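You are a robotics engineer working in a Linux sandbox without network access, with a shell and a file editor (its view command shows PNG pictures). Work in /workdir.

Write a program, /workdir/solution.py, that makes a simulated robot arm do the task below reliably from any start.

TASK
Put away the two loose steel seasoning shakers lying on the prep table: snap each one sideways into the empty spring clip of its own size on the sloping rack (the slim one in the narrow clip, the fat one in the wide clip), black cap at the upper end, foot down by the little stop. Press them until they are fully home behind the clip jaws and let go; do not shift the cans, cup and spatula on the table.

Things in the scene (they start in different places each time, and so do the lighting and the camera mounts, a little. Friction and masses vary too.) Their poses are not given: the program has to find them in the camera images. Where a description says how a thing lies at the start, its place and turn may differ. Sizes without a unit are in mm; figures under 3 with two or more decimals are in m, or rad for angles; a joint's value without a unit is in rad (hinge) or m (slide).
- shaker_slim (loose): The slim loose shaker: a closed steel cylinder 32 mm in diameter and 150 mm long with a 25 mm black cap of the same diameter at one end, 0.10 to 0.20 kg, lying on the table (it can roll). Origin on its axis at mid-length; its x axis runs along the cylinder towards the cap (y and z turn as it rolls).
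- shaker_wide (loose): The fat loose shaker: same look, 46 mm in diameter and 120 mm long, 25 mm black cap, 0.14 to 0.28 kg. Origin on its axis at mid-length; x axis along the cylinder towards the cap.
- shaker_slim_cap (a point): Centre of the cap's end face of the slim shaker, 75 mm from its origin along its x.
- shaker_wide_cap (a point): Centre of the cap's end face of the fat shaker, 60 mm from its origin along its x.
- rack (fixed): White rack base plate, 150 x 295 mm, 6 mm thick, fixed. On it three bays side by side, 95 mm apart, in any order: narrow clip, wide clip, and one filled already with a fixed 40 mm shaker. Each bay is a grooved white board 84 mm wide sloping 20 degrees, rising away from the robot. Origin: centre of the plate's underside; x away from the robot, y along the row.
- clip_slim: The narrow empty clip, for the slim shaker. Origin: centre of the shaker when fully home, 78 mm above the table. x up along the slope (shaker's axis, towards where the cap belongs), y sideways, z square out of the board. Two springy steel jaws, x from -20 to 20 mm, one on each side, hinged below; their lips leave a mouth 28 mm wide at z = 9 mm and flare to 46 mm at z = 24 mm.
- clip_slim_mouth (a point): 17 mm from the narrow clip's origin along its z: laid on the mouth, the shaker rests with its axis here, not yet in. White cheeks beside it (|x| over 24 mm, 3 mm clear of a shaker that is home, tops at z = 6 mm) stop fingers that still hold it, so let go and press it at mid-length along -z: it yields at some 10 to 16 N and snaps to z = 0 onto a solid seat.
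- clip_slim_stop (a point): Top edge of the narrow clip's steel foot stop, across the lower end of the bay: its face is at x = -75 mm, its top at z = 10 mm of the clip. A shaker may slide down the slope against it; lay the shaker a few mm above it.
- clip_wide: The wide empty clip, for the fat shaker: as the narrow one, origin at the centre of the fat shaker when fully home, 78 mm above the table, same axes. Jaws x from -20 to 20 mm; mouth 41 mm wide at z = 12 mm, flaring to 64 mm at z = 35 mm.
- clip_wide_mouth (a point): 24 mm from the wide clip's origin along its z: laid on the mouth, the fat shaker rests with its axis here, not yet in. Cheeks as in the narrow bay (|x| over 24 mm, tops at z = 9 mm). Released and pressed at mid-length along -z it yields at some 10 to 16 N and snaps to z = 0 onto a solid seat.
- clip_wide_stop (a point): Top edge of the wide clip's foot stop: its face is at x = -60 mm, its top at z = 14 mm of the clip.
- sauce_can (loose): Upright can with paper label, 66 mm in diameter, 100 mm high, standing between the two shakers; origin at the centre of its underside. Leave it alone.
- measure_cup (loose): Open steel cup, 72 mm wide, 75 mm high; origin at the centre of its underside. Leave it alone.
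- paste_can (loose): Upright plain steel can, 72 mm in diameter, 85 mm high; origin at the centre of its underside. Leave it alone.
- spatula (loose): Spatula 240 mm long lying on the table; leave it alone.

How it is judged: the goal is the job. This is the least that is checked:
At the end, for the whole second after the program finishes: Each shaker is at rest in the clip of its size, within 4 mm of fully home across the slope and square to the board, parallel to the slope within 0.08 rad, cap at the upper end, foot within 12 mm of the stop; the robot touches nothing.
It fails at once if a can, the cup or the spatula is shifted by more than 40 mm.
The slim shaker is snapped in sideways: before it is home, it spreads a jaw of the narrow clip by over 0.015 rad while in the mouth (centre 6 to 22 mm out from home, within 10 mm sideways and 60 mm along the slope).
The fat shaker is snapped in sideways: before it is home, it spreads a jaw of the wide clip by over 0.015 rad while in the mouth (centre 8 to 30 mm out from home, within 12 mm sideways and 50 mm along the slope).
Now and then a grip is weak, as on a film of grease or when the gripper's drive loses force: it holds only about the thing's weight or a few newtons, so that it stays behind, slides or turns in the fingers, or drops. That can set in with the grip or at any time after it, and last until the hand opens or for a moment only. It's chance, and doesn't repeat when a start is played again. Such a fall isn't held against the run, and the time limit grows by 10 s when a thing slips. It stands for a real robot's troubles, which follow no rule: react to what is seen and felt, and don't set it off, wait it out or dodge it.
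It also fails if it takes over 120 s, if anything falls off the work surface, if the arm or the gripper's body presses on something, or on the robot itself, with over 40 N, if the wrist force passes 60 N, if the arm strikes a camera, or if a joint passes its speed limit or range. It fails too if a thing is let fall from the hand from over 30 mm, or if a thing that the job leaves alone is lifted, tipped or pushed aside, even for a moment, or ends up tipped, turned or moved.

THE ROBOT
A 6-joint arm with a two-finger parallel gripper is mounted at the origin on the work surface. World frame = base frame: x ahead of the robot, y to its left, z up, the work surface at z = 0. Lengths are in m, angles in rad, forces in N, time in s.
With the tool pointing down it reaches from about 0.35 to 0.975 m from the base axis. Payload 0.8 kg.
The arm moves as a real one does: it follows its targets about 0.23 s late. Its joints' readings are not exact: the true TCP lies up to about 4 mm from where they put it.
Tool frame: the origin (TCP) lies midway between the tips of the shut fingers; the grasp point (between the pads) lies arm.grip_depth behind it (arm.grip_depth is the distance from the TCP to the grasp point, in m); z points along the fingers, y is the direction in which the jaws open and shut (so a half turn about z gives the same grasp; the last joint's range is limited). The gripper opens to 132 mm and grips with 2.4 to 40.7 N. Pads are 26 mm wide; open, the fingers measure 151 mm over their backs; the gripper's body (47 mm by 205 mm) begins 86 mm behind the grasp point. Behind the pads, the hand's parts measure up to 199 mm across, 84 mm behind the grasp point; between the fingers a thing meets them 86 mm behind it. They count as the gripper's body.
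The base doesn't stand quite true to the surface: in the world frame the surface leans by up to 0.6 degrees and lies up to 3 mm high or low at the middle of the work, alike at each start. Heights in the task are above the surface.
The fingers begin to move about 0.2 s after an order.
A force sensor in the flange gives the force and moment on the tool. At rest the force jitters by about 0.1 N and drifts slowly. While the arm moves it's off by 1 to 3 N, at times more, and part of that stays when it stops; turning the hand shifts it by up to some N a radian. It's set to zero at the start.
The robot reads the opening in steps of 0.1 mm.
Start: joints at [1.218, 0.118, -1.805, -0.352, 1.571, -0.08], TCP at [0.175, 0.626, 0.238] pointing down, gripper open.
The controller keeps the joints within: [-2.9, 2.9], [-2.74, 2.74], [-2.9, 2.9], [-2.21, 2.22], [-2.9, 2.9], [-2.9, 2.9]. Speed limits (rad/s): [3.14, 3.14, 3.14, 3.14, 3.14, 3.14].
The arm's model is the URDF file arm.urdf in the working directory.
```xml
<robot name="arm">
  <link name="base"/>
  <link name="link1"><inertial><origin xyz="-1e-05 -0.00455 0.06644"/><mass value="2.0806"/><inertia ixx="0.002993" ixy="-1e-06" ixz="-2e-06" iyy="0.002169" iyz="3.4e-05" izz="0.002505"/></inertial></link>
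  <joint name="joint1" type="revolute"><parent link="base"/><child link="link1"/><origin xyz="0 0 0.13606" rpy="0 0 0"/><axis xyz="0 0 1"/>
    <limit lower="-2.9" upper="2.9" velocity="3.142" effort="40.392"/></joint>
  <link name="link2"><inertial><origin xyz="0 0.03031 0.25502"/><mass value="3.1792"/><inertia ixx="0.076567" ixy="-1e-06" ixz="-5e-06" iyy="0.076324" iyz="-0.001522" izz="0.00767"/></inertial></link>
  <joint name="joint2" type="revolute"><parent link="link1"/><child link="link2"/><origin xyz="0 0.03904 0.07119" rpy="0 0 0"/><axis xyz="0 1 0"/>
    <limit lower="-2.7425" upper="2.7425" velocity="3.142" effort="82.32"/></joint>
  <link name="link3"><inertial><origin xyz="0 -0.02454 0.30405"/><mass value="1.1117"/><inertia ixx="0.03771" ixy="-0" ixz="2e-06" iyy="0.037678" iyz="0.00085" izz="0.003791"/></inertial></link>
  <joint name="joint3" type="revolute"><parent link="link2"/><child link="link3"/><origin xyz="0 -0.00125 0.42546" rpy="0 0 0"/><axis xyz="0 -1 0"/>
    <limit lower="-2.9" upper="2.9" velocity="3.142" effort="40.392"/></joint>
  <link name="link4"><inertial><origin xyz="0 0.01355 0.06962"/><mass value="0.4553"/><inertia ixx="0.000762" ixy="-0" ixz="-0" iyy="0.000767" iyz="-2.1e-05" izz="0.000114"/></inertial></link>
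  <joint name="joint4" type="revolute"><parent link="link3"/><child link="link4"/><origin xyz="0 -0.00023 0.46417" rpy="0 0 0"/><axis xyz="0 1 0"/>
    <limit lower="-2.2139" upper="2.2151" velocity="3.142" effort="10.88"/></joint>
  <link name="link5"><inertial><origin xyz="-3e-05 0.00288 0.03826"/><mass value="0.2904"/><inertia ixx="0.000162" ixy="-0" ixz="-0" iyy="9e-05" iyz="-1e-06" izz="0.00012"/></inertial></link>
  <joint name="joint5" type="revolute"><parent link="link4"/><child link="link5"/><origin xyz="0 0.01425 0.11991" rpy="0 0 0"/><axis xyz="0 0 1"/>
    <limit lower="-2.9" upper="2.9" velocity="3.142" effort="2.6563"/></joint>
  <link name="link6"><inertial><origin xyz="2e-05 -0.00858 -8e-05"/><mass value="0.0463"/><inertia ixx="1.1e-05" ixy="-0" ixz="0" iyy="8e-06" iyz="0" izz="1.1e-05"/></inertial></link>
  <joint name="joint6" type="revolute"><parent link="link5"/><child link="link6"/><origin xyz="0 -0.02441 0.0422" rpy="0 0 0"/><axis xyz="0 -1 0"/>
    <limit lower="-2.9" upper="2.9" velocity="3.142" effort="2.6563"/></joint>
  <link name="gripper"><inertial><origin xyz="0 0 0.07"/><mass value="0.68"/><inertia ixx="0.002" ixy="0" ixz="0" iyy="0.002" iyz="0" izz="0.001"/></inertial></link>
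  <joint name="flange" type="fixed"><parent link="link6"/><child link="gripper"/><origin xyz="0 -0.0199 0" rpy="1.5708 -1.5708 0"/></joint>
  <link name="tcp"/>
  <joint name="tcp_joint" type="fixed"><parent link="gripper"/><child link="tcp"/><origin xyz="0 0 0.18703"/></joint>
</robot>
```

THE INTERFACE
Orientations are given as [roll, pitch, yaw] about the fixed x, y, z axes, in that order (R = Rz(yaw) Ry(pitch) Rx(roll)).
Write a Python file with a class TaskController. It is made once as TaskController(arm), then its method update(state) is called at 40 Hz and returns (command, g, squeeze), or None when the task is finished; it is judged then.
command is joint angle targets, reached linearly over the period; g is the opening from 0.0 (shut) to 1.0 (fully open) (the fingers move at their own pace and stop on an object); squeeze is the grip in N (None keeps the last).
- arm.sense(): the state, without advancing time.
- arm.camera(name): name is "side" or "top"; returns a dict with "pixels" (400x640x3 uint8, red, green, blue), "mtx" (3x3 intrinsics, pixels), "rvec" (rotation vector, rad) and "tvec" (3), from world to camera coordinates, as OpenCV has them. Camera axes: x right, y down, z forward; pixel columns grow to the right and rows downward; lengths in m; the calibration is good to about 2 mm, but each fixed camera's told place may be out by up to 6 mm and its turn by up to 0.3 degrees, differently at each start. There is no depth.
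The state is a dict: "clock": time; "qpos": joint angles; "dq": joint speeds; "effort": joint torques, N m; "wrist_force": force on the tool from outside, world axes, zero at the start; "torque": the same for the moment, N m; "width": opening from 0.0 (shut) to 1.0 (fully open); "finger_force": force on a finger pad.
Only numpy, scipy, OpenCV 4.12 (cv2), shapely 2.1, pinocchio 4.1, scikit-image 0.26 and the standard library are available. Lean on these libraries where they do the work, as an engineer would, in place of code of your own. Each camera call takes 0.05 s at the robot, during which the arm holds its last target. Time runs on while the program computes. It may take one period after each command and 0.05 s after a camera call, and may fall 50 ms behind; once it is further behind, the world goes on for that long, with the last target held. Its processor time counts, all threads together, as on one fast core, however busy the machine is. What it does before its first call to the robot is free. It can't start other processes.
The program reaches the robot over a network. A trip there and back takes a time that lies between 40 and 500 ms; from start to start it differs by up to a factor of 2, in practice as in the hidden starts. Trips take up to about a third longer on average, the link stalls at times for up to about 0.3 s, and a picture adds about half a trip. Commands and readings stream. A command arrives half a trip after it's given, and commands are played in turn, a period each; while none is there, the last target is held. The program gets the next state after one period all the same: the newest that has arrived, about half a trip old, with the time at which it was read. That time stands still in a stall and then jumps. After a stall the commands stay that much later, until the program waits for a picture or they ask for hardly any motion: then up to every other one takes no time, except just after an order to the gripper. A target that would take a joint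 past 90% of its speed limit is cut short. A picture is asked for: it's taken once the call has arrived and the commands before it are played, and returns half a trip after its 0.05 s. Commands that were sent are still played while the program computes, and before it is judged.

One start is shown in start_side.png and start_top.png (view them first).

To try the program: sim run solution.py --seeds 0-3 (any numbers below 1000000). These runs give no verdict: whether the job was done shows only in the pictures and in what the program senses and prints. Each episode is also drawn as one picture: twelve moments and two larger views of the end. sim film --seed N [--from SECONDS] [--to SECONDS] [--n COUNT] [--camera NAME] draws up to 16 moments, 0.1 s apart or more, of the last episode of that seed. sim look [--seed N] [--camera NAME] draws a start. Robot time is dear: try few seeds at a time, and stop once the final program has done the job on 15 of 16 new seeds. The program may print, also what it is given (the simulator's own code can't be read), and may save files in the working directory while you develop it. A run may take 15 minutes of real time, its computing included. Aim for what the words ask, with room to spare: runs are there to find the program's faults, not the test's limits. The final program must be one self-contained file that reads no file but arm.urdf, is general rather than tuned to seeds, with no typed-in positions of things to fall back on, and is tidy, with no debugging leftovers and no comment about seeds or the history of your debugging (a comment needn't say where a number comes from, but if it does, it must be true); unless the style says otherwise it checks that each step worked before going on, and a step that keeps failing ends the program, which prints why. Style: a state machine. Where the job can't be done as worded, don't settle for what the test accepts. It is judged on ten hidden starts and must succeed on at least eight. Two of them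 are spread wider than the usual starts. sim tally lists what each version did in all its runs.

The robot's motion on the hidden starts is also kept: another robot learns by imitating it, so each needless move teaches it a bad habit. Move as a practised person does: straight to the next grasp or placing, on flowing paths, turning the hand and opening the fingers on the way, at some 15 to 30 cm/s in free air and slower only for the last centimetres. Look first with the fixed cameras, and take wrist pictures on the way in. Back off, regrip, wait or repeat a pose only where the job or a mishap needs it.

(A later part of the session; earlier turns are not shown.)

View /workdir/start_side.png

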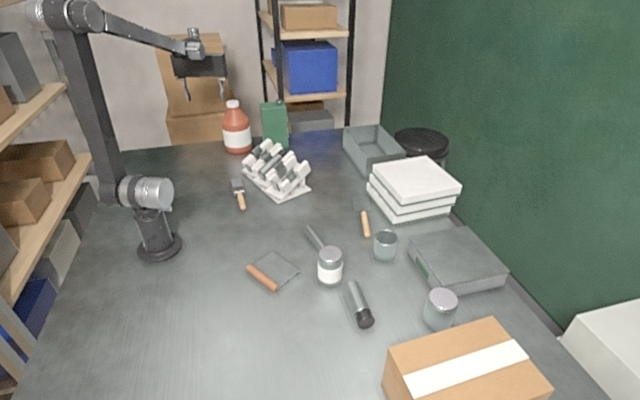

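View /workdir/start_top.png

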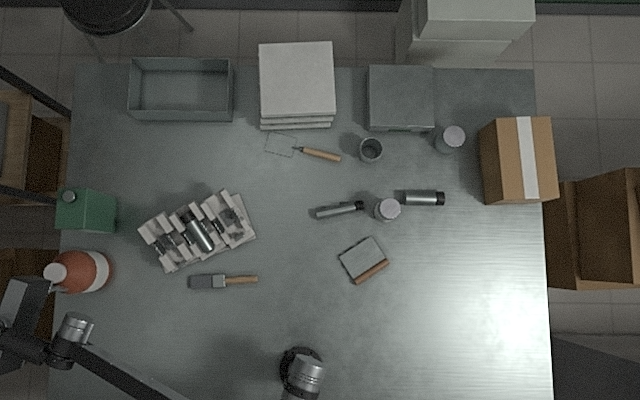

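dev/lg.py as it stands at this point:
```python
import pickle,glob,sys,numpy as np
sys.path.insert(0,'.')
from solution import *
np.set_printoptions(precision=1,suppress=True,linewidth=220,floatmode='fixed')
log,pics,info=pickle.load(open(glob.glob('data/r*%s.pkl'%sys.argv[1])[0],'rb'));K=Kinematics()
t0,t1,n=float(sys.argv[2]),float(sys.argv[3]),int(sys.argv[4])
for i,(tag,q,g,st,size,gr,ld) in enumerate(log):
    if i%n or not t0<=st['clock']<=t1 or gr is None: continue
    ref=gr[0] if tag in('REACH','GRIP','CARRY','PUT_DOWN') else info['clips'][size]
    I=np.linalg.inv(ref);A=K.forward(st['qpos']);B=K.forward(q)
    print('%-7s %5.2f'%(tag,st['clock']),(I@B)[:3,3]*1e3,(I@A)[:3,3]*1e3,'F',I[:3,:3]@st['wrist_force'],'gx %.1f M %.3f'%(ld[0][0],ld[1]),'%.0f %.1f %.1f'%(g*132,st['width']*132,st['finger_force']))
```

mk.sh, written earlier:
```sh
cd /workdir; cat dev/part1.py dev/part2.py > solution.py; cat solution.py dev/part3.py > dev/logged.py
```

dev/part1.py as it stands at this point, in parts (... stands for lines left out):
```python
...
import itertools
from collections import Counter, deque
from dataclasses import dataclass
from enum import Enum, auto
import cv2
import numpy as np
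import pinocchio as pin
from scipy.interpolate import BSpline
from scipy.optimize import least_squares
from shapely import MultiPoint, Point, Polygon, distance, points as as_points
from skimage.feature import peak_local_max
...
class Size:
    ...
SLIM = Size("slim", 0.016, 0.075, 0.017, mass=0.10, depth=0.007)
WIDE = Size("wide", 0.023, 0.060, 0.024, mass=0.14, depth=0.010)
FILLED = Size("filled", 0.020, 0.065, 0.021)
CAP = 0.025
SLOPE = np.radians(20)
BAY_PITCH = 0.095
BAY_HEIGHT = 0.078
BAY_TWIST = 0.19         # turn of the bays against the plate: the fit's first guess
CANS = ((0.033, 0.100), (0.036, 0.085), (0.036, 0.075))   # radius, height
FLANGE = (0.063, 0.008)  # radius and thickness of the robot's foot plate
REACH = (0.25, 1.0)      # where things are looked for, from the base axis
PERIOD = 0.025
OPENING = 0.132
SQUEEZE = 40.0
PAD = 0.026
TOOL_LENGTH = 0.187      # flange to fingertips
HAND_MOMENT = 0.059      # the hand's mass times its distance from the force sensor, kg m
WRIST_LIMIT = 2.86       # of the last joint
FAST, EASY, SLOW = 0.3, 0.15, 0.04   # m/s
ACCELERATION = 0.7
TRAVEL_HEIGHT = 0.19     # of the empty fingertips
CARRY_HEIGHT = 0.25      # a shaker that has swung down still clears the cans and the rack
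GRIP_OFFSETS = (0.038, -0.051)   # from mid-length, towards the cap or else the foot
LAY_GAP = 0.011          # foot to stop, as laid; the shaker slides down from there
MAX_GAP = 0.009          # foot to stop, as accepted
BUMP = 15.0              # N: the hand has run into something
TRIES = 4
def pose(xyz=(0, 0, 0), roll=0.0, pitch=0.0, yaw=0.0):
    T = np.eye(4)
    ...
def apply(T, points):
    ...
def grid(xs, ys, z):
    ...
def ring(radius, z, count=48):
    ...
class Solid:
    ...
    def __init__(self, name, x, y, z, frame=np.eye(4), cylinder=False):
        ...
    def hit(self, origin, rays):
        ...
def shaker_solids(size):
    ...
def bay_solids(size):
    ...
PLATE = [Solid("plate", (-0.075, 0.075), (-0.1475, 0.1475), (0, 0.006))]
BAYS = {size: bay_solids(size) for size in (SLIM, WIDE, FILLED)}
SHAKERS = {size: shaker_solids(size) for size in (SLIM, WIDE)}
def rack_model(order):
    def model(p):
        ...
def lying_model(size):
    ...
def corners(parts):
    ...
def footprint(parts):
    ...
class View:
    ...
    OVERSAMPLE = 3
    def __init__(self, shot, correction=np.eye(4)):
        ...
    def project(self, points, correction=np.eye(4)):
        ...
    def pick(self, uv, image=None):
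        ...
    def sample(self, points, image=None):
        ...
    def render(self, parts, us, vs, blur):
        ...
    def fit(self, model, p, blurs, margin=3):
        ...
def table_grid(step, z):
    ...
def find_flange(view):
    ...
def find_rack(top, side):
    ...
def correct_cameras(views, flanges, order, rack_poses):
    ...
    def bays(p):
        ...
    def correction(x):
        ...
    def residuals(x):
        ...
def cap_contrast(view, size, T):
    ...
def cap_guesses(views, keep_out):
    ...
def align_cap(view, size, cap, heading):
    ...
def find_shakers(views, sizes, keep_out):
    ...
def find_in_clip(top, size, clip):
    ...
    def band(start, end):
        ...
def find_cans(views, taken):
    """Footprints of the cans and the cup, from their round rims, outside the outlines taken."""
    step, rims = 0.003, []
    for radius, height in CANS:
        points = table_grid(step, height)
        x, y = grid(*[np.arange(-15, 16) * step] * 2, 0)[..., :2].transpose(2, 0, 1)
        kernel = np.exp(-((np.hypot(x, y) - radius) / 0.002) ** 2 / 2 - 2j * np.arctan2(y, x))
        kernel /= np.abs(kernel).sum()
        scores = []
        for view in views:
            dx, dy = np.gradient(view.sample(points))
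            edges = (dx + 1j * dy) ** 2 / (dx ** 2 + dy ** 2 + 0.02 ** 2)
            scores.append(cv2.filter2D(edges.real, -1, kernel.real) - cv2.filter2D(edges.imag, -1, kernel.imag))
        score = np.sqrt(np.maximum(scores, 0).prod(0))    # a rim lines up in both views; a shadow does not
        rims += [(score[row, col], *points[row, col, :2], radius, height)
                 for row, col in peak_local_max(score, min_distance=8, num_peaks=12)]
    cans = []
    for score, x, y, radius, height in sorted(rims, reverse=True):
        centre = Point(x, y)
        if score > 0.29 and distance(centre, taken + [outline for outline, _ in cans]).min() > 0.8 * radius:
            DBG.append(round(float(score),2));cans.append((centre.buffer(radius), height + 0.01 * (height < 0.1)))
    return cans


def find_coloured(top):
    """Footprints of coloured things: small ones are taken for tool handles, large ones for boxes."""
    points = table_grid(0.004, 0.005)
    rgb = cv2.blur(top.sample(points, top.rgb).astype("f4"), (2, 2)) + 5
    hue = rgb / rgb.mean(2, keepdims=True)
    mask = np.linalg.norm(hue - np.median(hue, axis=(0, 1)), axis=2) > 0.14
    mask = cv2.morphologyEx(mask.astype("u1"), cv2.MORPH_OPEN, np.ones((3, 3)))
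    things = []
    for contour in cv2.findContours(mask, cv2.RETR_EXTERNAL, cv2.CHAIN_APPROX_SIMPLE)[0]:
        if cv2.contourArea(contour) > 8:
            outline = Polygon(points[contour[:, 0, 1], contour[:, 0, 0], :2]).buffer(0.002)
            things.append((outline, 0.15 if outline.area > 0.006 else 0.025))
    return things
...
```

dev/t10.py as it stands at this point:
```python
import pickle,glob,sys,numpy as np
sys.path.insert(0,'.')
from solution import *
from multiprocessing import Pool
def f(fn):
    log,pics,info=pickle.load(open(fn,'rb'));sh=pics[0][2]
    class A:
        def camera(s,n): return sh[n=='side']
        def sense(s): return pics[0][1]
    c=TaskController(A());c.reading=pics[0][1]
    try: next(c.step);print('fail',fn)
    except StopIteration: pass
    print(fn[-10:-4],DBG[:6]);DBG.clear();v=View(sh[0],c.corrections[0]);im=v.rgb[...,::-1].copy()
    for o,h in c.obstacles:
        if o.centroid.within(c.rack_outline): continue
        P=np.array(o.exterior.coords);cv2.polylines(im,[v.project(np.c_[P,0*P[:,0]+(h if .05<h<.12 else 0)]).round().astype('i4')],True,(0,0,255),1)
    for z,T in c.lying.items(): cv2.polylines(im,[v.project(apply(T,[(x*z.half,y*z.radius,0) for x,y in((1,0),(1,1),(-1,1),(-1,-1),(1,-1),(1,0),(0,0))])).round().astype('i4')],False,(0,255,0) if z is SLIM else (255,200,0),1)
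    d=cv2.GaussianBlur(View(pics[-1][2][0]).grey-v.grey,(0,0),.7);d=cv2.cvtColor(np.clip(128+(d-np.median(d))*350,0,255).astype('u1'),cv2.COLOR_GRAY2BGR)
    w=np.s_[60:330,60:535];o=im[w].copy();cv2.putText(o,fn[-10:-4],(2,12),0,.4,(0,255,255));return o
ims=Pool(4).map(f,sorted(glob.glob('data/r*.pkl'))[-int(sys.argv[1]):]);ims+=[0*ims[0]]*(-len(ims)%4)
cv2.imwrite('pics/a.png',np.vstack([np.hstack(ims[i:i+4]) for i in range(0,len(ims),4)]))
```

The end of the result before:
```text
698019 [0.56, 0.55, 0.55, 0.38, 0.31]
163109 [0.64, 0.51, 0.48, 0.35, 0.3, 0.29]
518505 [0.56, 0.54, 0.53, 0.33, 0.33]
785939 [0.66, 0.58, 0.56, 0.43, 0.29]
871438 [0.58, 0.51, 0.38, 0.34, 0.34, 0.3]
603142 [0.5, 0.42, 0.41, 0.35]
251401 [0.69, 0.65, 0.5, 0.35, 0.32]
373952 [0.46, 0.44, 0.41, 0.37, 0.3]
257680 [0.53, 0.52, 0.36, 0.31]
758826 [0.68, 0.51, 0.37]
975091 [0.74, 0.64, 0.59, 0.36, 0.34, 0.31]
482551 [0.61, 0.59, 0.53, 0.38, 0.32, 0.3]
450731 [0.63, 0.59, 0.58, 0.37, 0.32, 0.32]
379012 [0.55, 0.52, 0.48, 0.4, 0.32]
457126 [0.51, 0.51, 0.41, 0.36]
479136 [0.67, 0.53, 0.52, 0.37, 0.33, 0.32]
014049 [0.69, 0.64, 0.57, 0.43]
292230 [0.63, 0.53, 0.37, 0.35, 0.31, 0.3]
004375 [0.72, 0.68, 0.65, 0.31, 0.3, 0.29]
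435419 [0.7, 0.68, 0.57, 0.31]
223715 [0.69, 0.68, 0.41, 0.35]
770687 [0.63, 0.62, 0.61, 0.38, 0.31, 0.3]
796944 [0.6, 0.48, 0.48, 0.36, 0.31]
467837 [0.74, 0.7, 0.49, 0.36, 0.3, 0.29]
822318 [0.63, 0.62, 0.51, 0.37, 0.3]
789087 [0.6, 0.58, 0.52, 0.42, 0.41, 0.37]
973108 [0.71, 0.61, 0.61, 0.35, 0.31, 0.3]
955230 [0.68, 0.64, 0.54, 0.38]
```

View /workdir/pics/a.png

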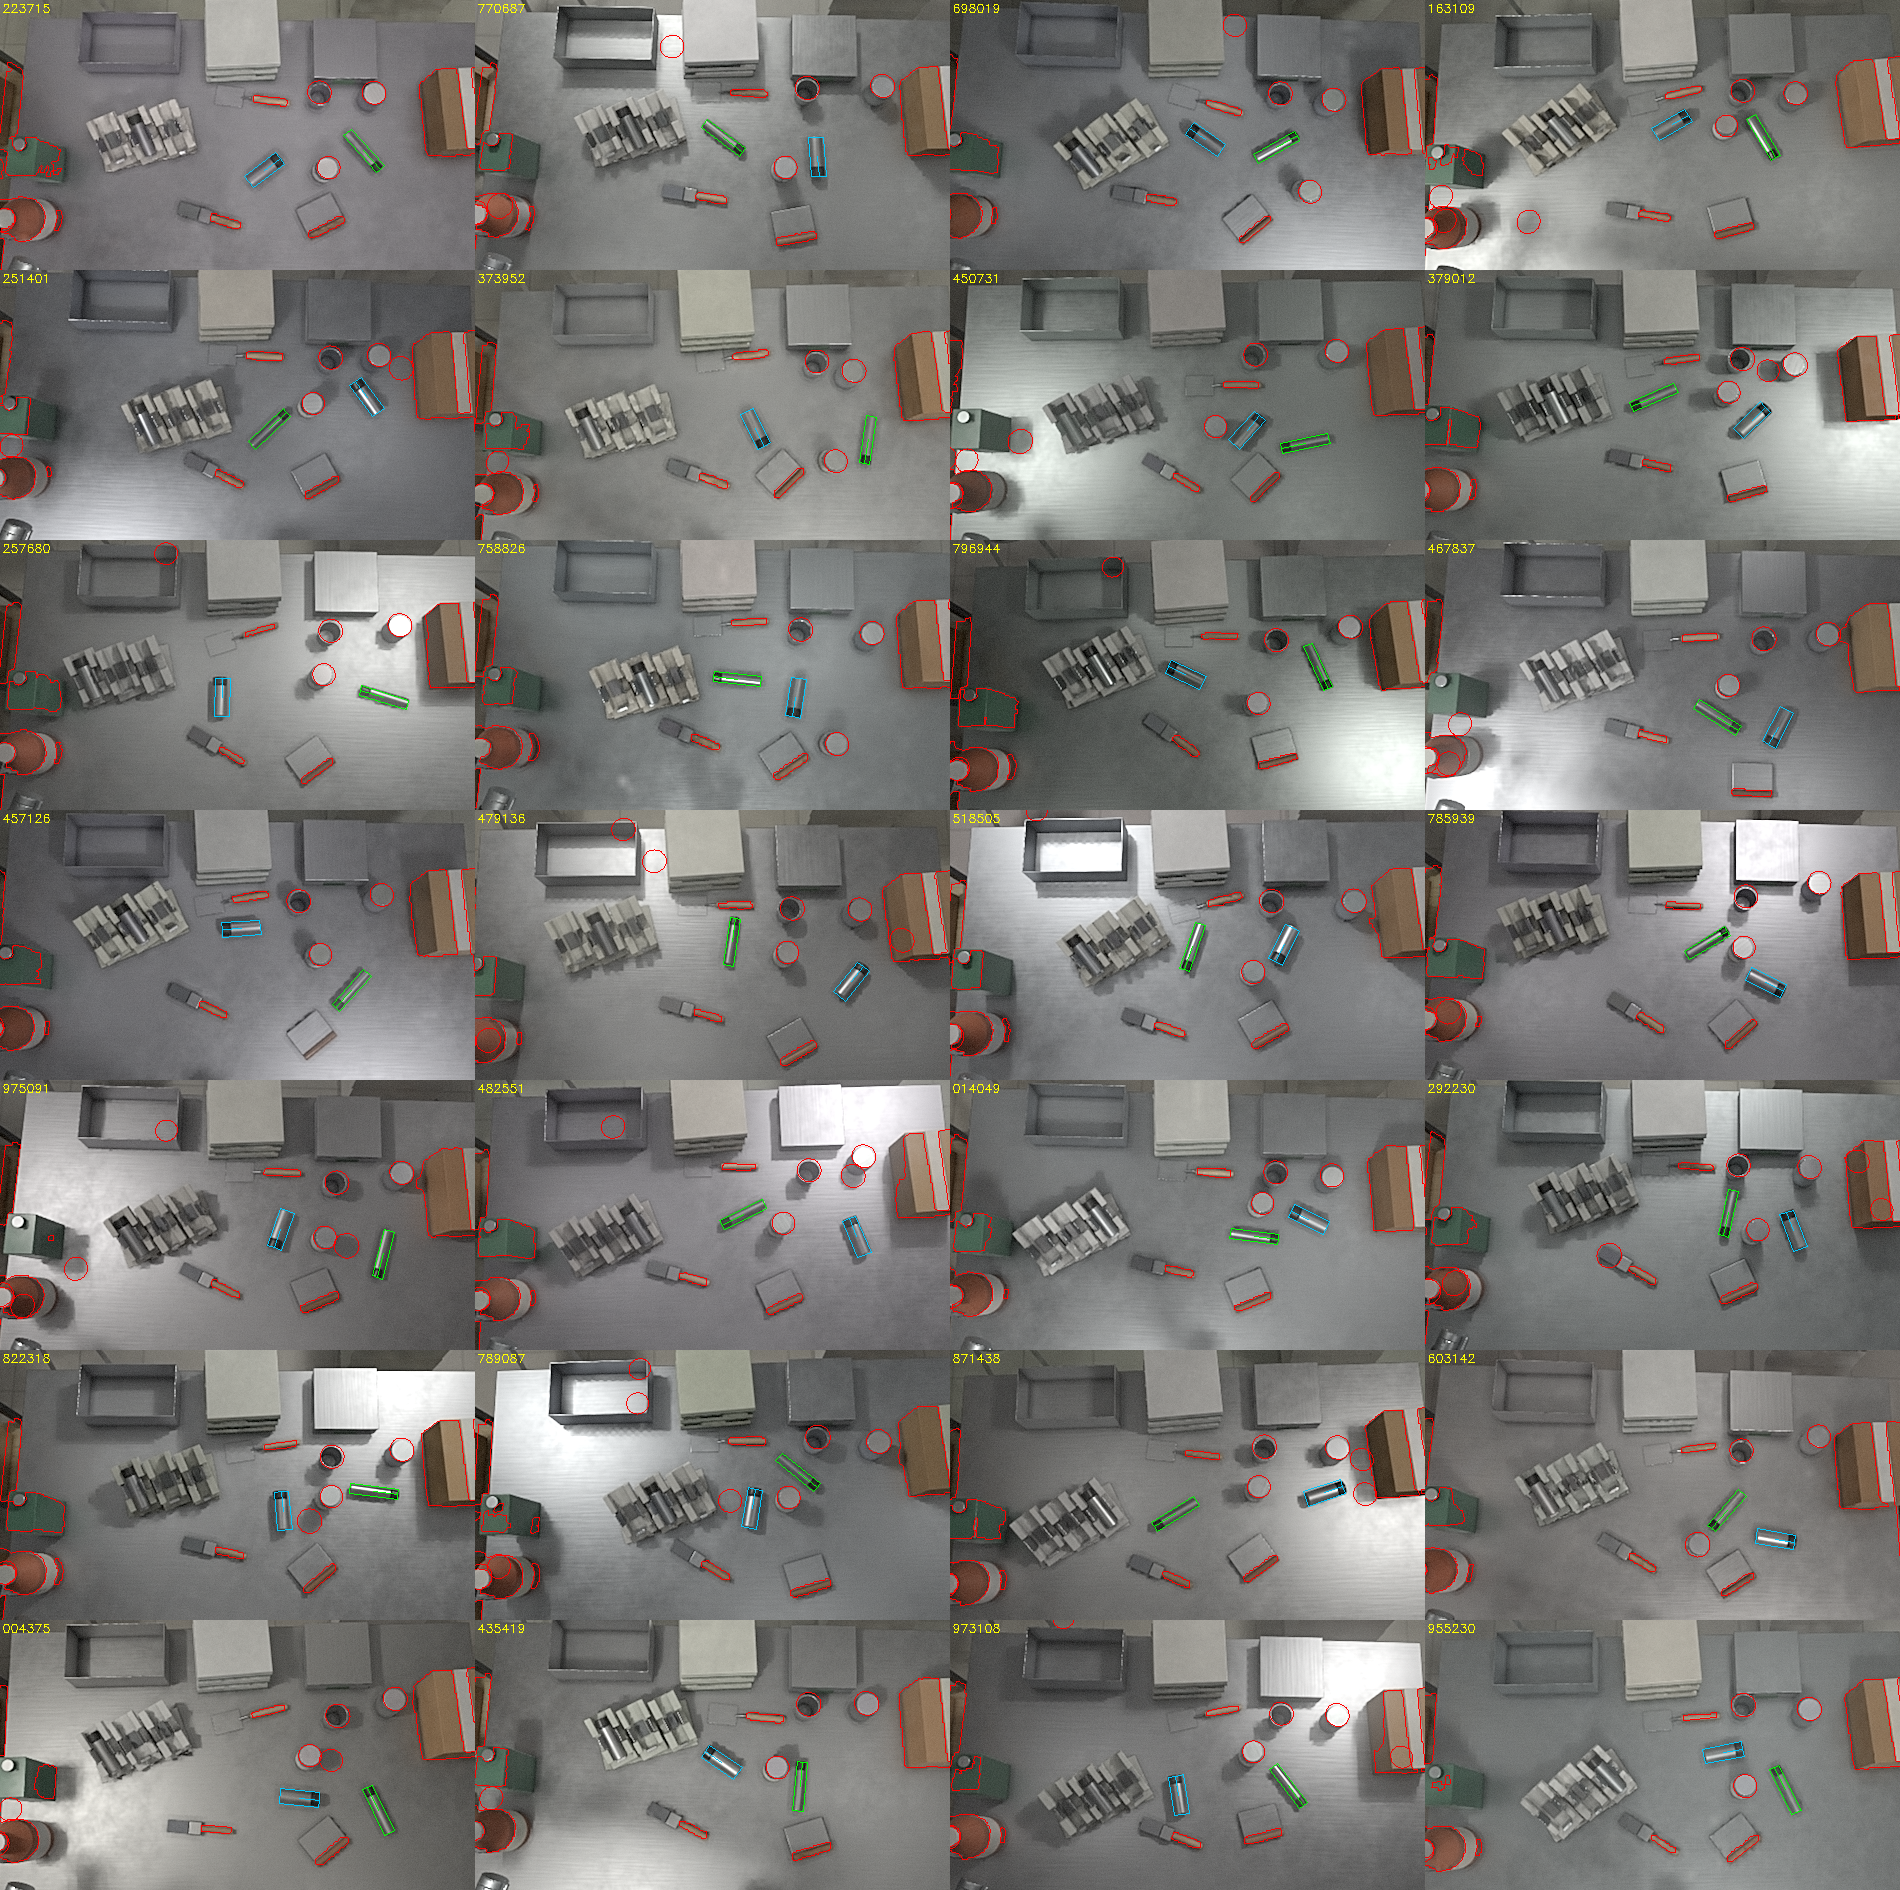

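```bash
cd /workdir/dev; python - <<'E'
s=open('part1.py').read()
s=s.replace("DBG.append(round(float(score),2));","").replace("DBG=[]\n","")
a=s.index("    cans = []\n");b=s.index("def find_coloured")
s=s[:a]+'''    cans, least = [], 0.28
    for score, x, y, radius, height in sorted(rims, reverse=True):
        centre = Point(x, y)
        if score > least and distance(centre, taken + [outline for outline, _ in cans]).min() > 0.8 * radius:
            cans.append((centre.buffer(radius), height + 0.01 * (height < 0.1)))    # the lower two look alike
            if len(cans) == len(CANS):
                least = max(least, 0.8 * score)    # close runners-up are avoided too
    return cans


'''+s[b:]
open('part1.py','w').write(s)
E
sh mk.sh; cd ..; sed -i 's/print(fn\[-10:-4\],DBG\[:6\]);DBG.clear();//' dev/t10.py
cat > dev/r.sh <<'E'
sim run $1 --seeds $2 | grep -v -e drawn -e printed -e "{'[A-Z]" | sed 's/peaks (forces.*limit)//; s/CHOOSE@[0-9.]* //g; s/1799[0-9]\{9\}//'
E
mk(){ (cat dev/logged.py; echo "MODE=$2"; cat dev/inj.py) > dev/inj_$1.py; }
mk b "(1.8,0.5,2.4,True)"; sh dev/r.sh dev/inj_b.py 14-15; mk c "(2.4,99,2.4,True)"; sh dev/r.sh dev/inj_c.py 17,27
(cat dev/logged.py; echo "LAY_GAP=-0.009") > dev/inj_d.py; sh dev/r.sh dev/inj_d.py 25
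(cat dev/logged.py; cat <<'E'
_f=find_in_clip;_n=[0]
def find_in_clip(top,size,clip):
    g=_f(top,size,clip)
    if size is not FILLED:
        _n[0]+=1
        if _n[0]<=2: return g+.013
    return g
E
) > dev/inj_e.py; sh dev/r.sh dev/inj_e.py 30
```

```text
seed 14: ran (55.92 s, 1.43 s of it while the program computed)
  : {'wrist_N': 33.87, 'joint_speed': 0.62}
    11.4 s: the slim shaker caught on the rack
    39.1 s: the wide shaker slipped
    Both shakers are home; feet from the stops: slim -1 mm, wide -1 mm
    183377 REACH@2.0 GRIP@6.7 [slim off38 m18 clr101 q6 1.29] CARRY@7.5 LAY@10.6 [w 31.2 sk 0.00] PUT_DOWN@11.4 STAND_BACK@16.6 LOOK@19.1 REACH@21.8 GRIP@25.1 [slim off38 m18 clr63 q6 1.39] CARRY@25.9 LAY@29.0 [w 31.5 sk 0.00] RELEASE@30.0 PRESS@31.5 [seat -0.5] REACH@33.6 GRIP@37.9 [wide off-51 m18 clr44 q6 -1.63] CARRY@38.7 PUT_DOWN@39.1 GRIP@41.4 [wide off-51 m18 clr44 q6 -1.63] CARRY@42.2 LAY@46.9 [w 45.1 sk 0.00] RELEASE@47.9 PRESS@49.5 [seat 0.7] WITHDRAW@51.8 LOOK@53.1 DONE@54.3
seed 15: ran (27.35 s, 3.09 s of it while the program computed)
  : {'wrist_N': 38.72, 'joint_speed': 0.33}
    10.6 s: the wide shaker caught on the rack
    20.3 s: the wide shaker is not to be seen
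    23.2 s: the wide shaker is not to be seen
    24.4 s: the wide shaker is not to be seen
    Giving up: the wide shaker is not to be seen, 4 times.
    454116 REACH@1.6 GRIP@5.7 [wide off38 m18 clr55 q6 0.06] CARRY@6.3 LAY@9.5 [w 45.3 sk 0.00] PUT_DOWN@10.6 STAND_BACK@16.2 LOOK@18.7 STAND_BACK@20.3 LOOK@21.8 STAND_BACK@23.2 LOOK@23.2 STAND_BACK@24.4 LOOK@24.4 FAILED@25.8
2 run
seed 17: ran (34.15 s, 0.9 s of it while the program computed)
  : {'wrist_N': 14.79, 'joint_speed': 0.5}
    Both shakers are home; feet from the stops: slim -1 mm, wide -1 mm
    136032 REACH@1.8 GRIP@7.2 [slim off38 m18 clr10 q6 1.60] CARRY@8.0 LAY@11.9 [w 32.0 sk 0.00] RELEASE@13.0 PRESS@14.5 [seat -0.9] REACH@16.4 GRIP@20.6 [wide off38 m18 clr69 q6 -0.32] CARRY@21.4 LAY@25.5 [w 45.3 sk 0.00] RELEASE@26.5 PRESS@28.1 [seat -1.0] WITHDRAW@30.3 LOOK@31.5 DONE@32.5
seed 27: ran (47.37 s, 1.44 s of it while the program computed)
  : {'wrist_N': 13.86, 'joint_speed': 0.68}
    11.8 s: the slim shaker slipped
    Both shakers are home; feet from the stops: slim -1 mm, wide -1 mm
    775395 REACH@1.9 GRIP@7.1 [slim off-51 m19 clr28 q6 2.86] CARRY@8.0 PUT_DOWN@11.8 STAND_BACK@13.8 LOOK@15.8 REACH@17.9 GRIP@22.0 [slim off38 m18 clr33 q6 -2.24] CARRY@22.7 LAY@26.0 [w 31.3 sk 0.00] RELEASE@26.9 PRESS@28.3 [seat -0.8] REACH@30.1 GRIP@34.5 [wide off38 m18 clr16 q6 -1.06] CARRY@35.1 LAY@39.3 [w 45.7 sk 0.00] RELEASE@40.2 PRESS@41.6 [seat -0.4] WITHDRAW@43.8 LOOK@45.0 DONE@45.8
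2 run
seed 25: stopped at 120.01 s: out of time (120.01 s, 3.55 s of it while the program computed)
  : {'wrist_N': 34.67, 'joint_speed': 0.52}
    32.0 s: the wide shaker caught on the rack
    46.2 s: the slim shaker's foot lies on the stop
    71.8 s: the wide shaker caught on the rack
    96.5 s: the wide shaker caught on the rack
1 run
seed 30: ran (56.97 s, 1.1 s of it while the program computed)
  : {'wrist_N': 15.11, 'joint_speed': 0.56}
    29.8 s: the slim shaker's foot is too far from the stop
    36.4 s: the wide shaker's foot is too far from the stop
    45.3 s: the slim shaker's foot lies on the stop
    Both shakers are home; feet from the stops: slim -1 mm, wide -1 mm
    798224 REACH@1.7 GRIP@5.6 [slim off38 m18 clr78 q6 -2.00] CARRY@6.3 LAY@9.5 [w 31.3 sk 0.00] RELEASE@10.2 PRESS@11.6 [seat -0.4] REACH@13.2 GRIP@17.8 [wide off-51 m18 clr63 q6 0.59] CARRY@18.4 LAY@23.6 [w 45.1 sk 0.00] RELEASE@24.4 PRESS@25.9 [seat 0.8] WITHDRAW@27.9 LOOK@29.0 NUDGE@29.8 NUDGE@36.4 WITHDRAW@43.2 LOOK@44.6 NUDGE@45.3 HOVER@49.3 PRESS@52.1 [seat 0.4] WITHDRAW@53.5 LOOK@54.7 DONE@55.5
1 run
```

```bash
cd /workdir; python dev/lg.py 454116 13.3 17 6; echo; python dev/lg.py 798224 32.5 37.6 8; python - <<'E'
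import pickle,glob,cv2,numpy as np
log,pics,info=pickle.load(open(glob.glob('data/r*454116.pkl')[0],'rb'));a=np.hstack([cv2.resize(d['pixels'][120:330,120:440,::-1],None,fx=3,fy=3,interpolation=cv2.INTER_CUBIC) for d in pics[-1][2]])
log,pics,info=pickle.load(open(glob.glob('data/r*798224.pkl')[0],'rb'));b=np.hstack([cv2.resize(d['pixels'][120:260,x:x+213,::-1],(960,630),interpolation=cv2.INTER_CUBIC) for d,x in zip(pics[-2][2],(90,200))])
cv2.imwrite('pics/a.png',np.vstack([a,b]))
E
```

View /workdir/pics/a.png

```text
PUT_DOWN 13.47 [-13.0   0.2  76.7] [-48.1  -1.6 128.7] F [ 0.6 -2.2 -1.5] gx -0.2 M -0.004 0 45.3 40.0
PUT_DOWN 13.60 [-3.6  0.2 70.4] [-45.1  -0.1 114.5] F [ 1.2 -2.9 -1.7] gx -0.2 M 0.004 0 45.3 40.0
PUT_DOWN 13.76 [ 5.2  0.1 63.4] [-38.4  -0.0 101.7] F [ 0.6 -2.2 -1.6] gx -0.2 M 0.003 0 45.3 40.0
PUT_DOWN 13.91 [13.3  0.1 55.7] [-34.6  -0.3  87.2] F [ 0.6 -1.3 -1.0] gx 0.0 M 0.005 0 45.3 40.0
PUT_DOWN 14.07 [20.6  0.1 47.1] [-25.0  -0.1  79.0] F [ 1.0 -1.9 -1.3] gx -0.2 M -0.003 0 45.3 40.0
PUT_DOWN 14.22 [26.9  0.1 37.8] [-12.6   0.2  75.4] F [ 1.2 -2.6 -0.8] gx 0.1 M 0.003 0 45.3 40.0
PUT_DOWN 14.37 [31.7  0.1 27.9] [-3.1  0.2 69.1] F [ 1.4 -1.8 -0.7] gx 0.1 M 0.014 0 45.3 40.0
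PUT_DOWN 14.53 [35.0  0.1 18.1] [12.2  0.8 67.7] F [-1.2 -2.1  7.9] gx -0.2 M -0.125 0 45.3 40.0
PUT_DOWN 14.64 [37.0  0.0  8.9] [24.1  1.6 67.5] F [-1.7 -2.8 13.1] gx -0.2 M -0.377 0 45.3 40.0
PUT_DOWN 14.82 [36.5  0.3 16.8] [41.8  3.3 67.0] F [-2.1 -2.4 21.7] gx -0.4 M -0.553 0 45.3 40.0
PUT_DOWN 14.95 [34.3  1.1 37.7] [51.2  4.1 66.8] F [-3.5 -2.9 24.5] gx -0.7 M -0.547 0 45.3 40.0
PUT_DOWN 15.12 [30.9  1.7 59.0] [67.0  5.0 66.3] F [-3.4 -2.1 30.2] gx -0.9 M -0.499 0 45.3 40.0
PUT_DOWN 15.27 [29.1  2.0 68.0] [78.2  5.6 65.8] F [-5.5 -2.4 37.5] gx -1.1 M -0.422 0 45.3 40.0
PUT_DOWN 15.42 [29.1  2.0 68.3] [82.0  5.8 65.6] F [-5.2 -2.8 38.5] gx -1.0 M -0.242 82 45.3 40.0
PUT_DOWN 15.56 [29.1  2.0 68.3] [75.0  5.5 64.5] F [ 4.1 -2.9 17.5] gx -0.9 M 0.350 82 45.3 40.0
PUT_DOWN 15.71 [29.1  2.0 68.3] [60.4  3.6 64.6] F [ 5.1 -1.4 12.0] gx -0.7 M 1.099 82 45.3 40.0
PUT_DOWN 15.87 [29.1  2.0 68.3] [42.3  1.5 65.8] F [ 1.4 -1.1  1.6] gx -0.6 M 0.708 82 45.3 40.0
PUT_DOWN 16.02 [29.1  2.0 68.3] [33.4  1.1 66.1] F [ 1.0 -2.9  0.9] gx -0.7 M 0.193 82 46.0 0.1
PUT_DOWN 16.17 [29.1  2.0 68.3] [30.0  1.5 66.6] F [ 1.1 -1.9  0.4] gx -0.6 M 0.023 82 70.9 0.0
STAND_BACK 16.31 [-138.1 -265.9   68.2] [-139.5 -266.4   64.1] F [ 0.6 -2.3  0.0] gx -0.5 M -0.019 82 81.4 0.0
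STAND_BACK 16.48 [-131.9 -265.9   85.2] [-139.3 -265.8   64.7] F [ 0.4 -2.3  0.0] gx -0.4 M -0.016 82 82.0 0.0
STAND_BACK 16.62 [-123.2 -265.8  109.9] [-139.3 -265.7   64.8] F [ 0.3 -2.5  0.3] gx -0.4 M -0.011 82 82.0 0.0
STAND_BACK 16.75 [-107.8 -256.4  134.9] [-139.6 -265.5   65.3] F [ 0.3 -2.4  0.1] gx -0.4 M -0.011 82 82.0 0.0
STAND_BACK 16.93 [ -84.2 -226.3  142.2] [-141.7 -264.1   71.5] F [-0.5 -2.5 -0.4] gx -0.3 M -0.018 82 82.0 0.0

NUDGE   32.59 [108.5  -0.0  -0.0] [109.2  -0.2   3.0] F [0.7 0.1 0.6] gx -3.4 M 0.001 0 0.4 0.0
NUDGE   32.79 [104.5  -0.0  -0.0] [109.1  -0.2   0.8] F [1.4 0.3 0.4] gx -3.4 M -0.004 0 0.4 0.0
NUDGE   33.00 [100.5  -0.0  -0.0] [109.4  -0.2   0.6] F [1.2 0.1 0.5] gx -3.4 M -0.005 0 0.4 0.0
NUDGE   33.18 [98.0 -0.0 -0.0] [110.3  -0.2   1.3] F [ 1.4  0.1 -0.1] gx -3.4 M -0.002 0 0.4 0.0
NUDGE   33.39 [94.5 -0.0 -0.0] [101.9  -0.2  -2.6] F [ 0.6 -0.2 -0.5] gx -3.2 M -0.004 0 0.4 0.0
NUDGE   33.59 [90.5 -0.0 -0.0] [98.9 -0.1 -1.1] F [ 1.1 -0.1 -0.0] gx -3.4 M -0.007 0 0.4 0.0
NUDGE   33.79 [89.0 -0.0 -0.0] [95.8 -0.1 -0.2] F [ 1.4  0.1 -0.1] gx -3.3 M -0.009 0 0.4 0.0
NUDGE   33.98 [89.0 -0.0 -0.0] [92.3  0.1  0.0] F [1.0 0.3 0.3] gx -3.4 M -0.008 0 0.4 0.0
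NUDGE   34.19 [89.0 -0.0 -0.0] [91.7  0.3  1.3] F [ 3.6  0.1 -0.5] gx -3.5 M 0.268 0 0.4 1.1
NUDGE   34.39 [89.0 -0.0 -0.0] [91.7  0.5  1.7] F [ 4.4  0.1 -1.1] gx -3.4 M 0.569 0 0.4 1.7
NUDGE   34.59 [89.0 -0.0 -0.0] [91.7  0.1  1.8] F [ 5.7 -0.2 -1.0] gx -3.4 M 0.799 0 0.4 2.2
NUDGE   34.78 [89.0 -0.0 -0.0] [91.7 -0.0  1.8] F [ 6.6  0.1 -1.1] gx -3.4 M 1.018 0 0.4 2.7
NUDGE   34.99 [89.0 -0.0 -0.0] [91.7 -0.0  1.8] F [ 6.3 -0.0 -0.8] gx -3.4 M 1.106 0 0.4 2.7
NUDGE   35.19 [89.0 -0.0 -0.0] [91.7 -0.0  1.8] F [ 6.4 -0.0 -0.6] gx -3.4 M 1.108 0 0.4 2.7
NUDGE   35.39 [89.0 -0.0 -0.0] [91.7 -0.1  1.8] F [ 6.3  0.0 -0.7] gx -3.4 M 1.108 0 0.4 2.7
NUDGE   35.59 [89.0 -0.0 -0.0] [91.7 -0.0  1.8] F [ 6.3  0.0 -0.8] gx -3.4 M 1.105 0 0.4 2.7
NUDGE   35.80 [89.0 -0.0 -0.0] [91.7 -0.0  1.8] F [ 6.7  0.4 -0.7] gx -3.4 M 1.106 0 0.4 2.7
NUDGE   35.99 [89.0 -0.0 -0.0] [91.7 -0.0  1.8] F [ 6.1 -0.1 -0.7] gx -3.4 M 1.106 0 0.4 2.7
NUDGE   36.19 [89.0 -0.0 -0.0] [91.7 -0.0  1.8] F [ 6.5 -0.1 -0.8] gx -3.4 M 1.109 0 0.4 2.7
NUDGE   36.40 [91.7 -0.0  2.8] [91.7 -0.0  1.8] F [ 6.6 -0.1 -0.8] gx -3.4 M 1.108 0 0.4 2.7
NUDGE   36.59 [ 75.1 -93.3  19.6] [ 74.9 -93.3   7.9] F [ 6.2 -0.0 -0.2] gx -3.4 M 1.106 0 0.4 2.7
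NUDGE   36.79 [ 75.5 -93.4  53.7] [ 74.9 -93.4   8.8] F [ 6.0  0.2 -0.7] gx -3.4 M 1.056 0 0.4 2.3
NUDGE   36.99 [ 82.4 -63.5  89.5] [ 75.1 -93.5  16.0] F [ 8.2  0.4 -5.4] gx -3.4 M 1.220 0 0.4 3.5
NUDGE   37.19 [93.4 -8.0 88.2] [ 71.7 -94.6  40.1] F [ 2.0 -0.6 -1.7] gx -3.3 M 1.017 0 0.4 0.5
NUDGE   37.39 [95.0  0.1 56.9] [ 71.6 -85.3  69.5] F [ 0.4 -2.2  0.3] gx -3.4 M 0.069 0 0.4 0.0
NUDGE   37.59 [95.0  0.1 56.9] [ 81.3 -32.9  81.1] F [ 2.2 -0.1  1.9] gx -3.5 M 0.005 0 0.4 0.0
```

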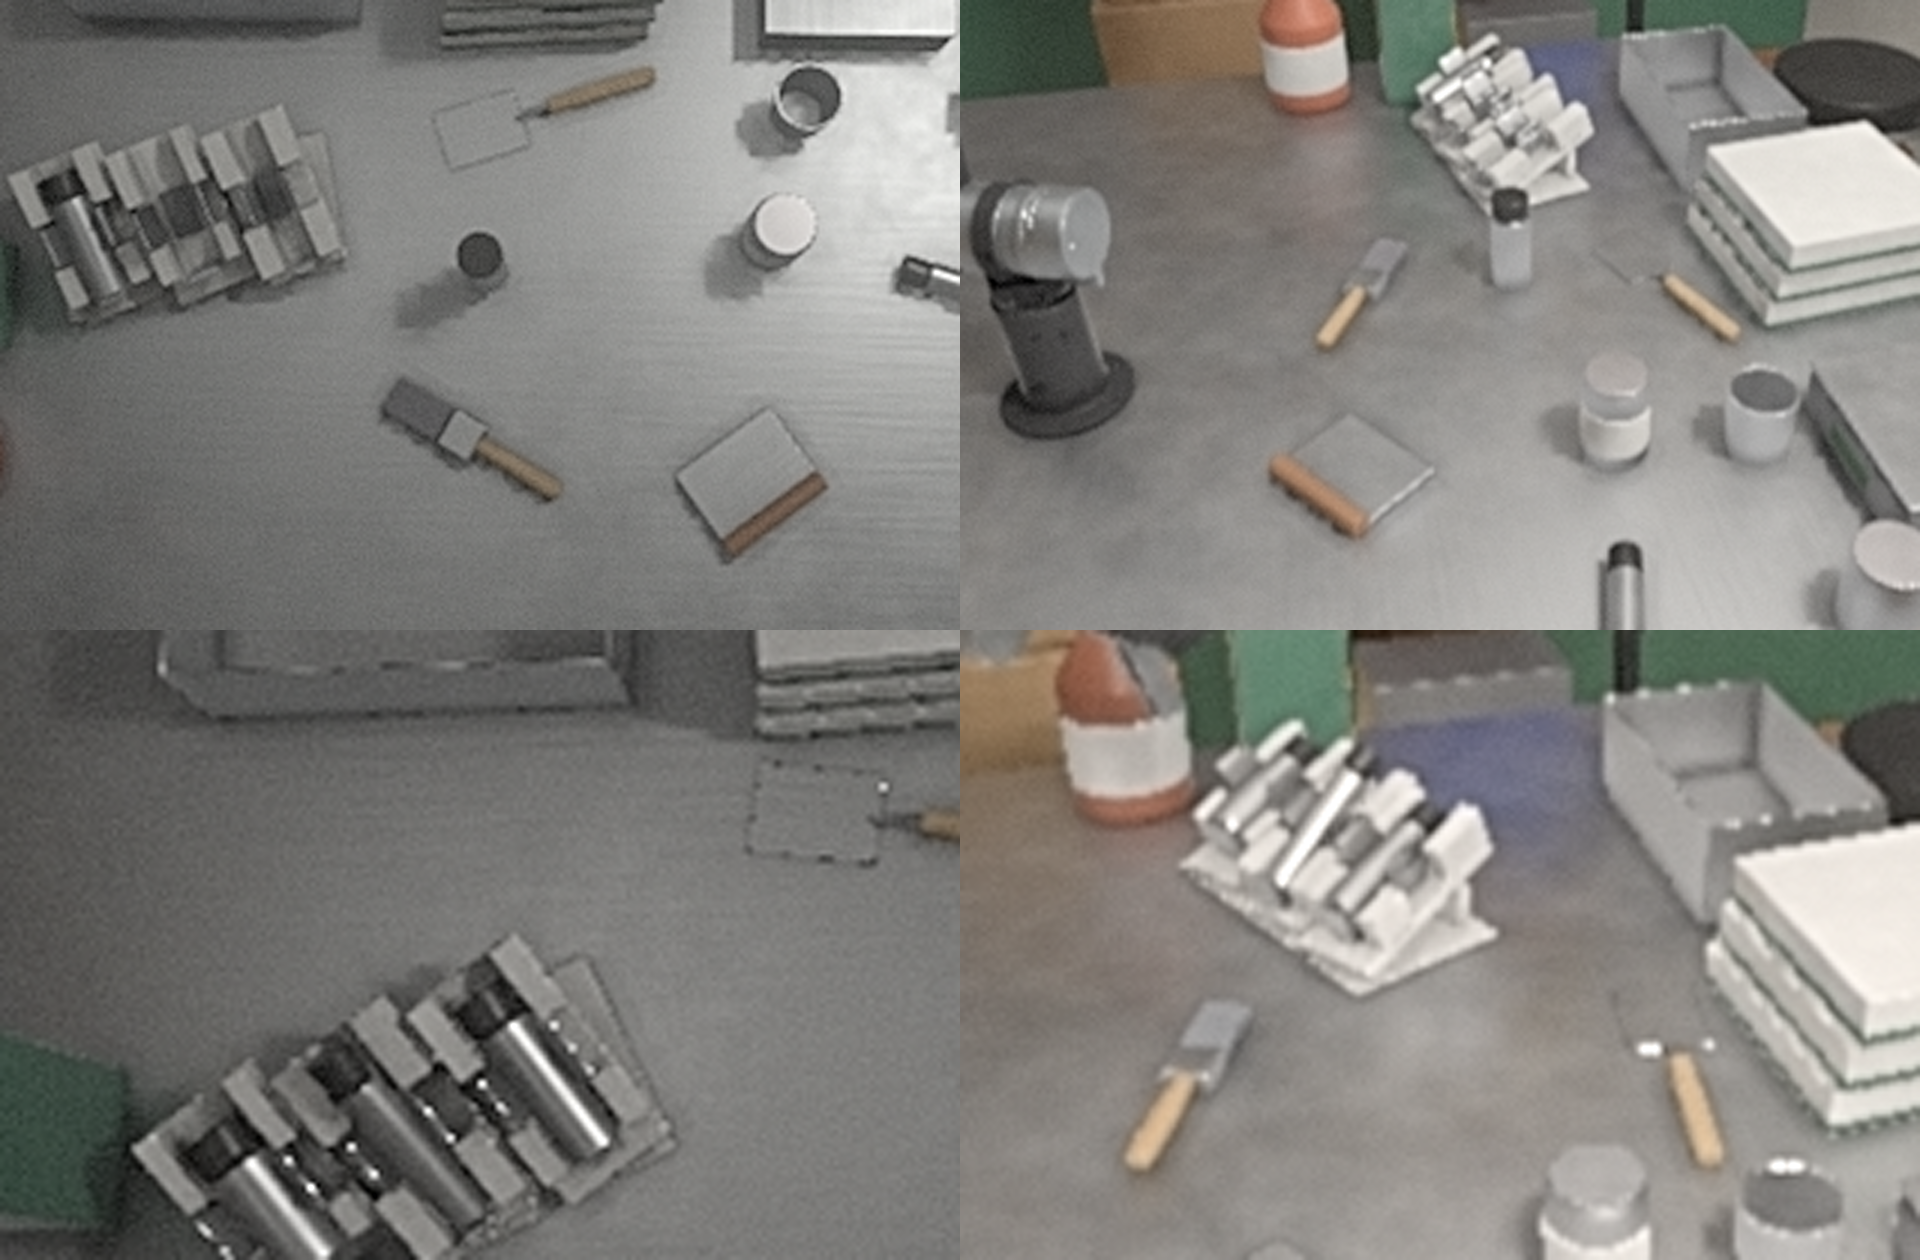

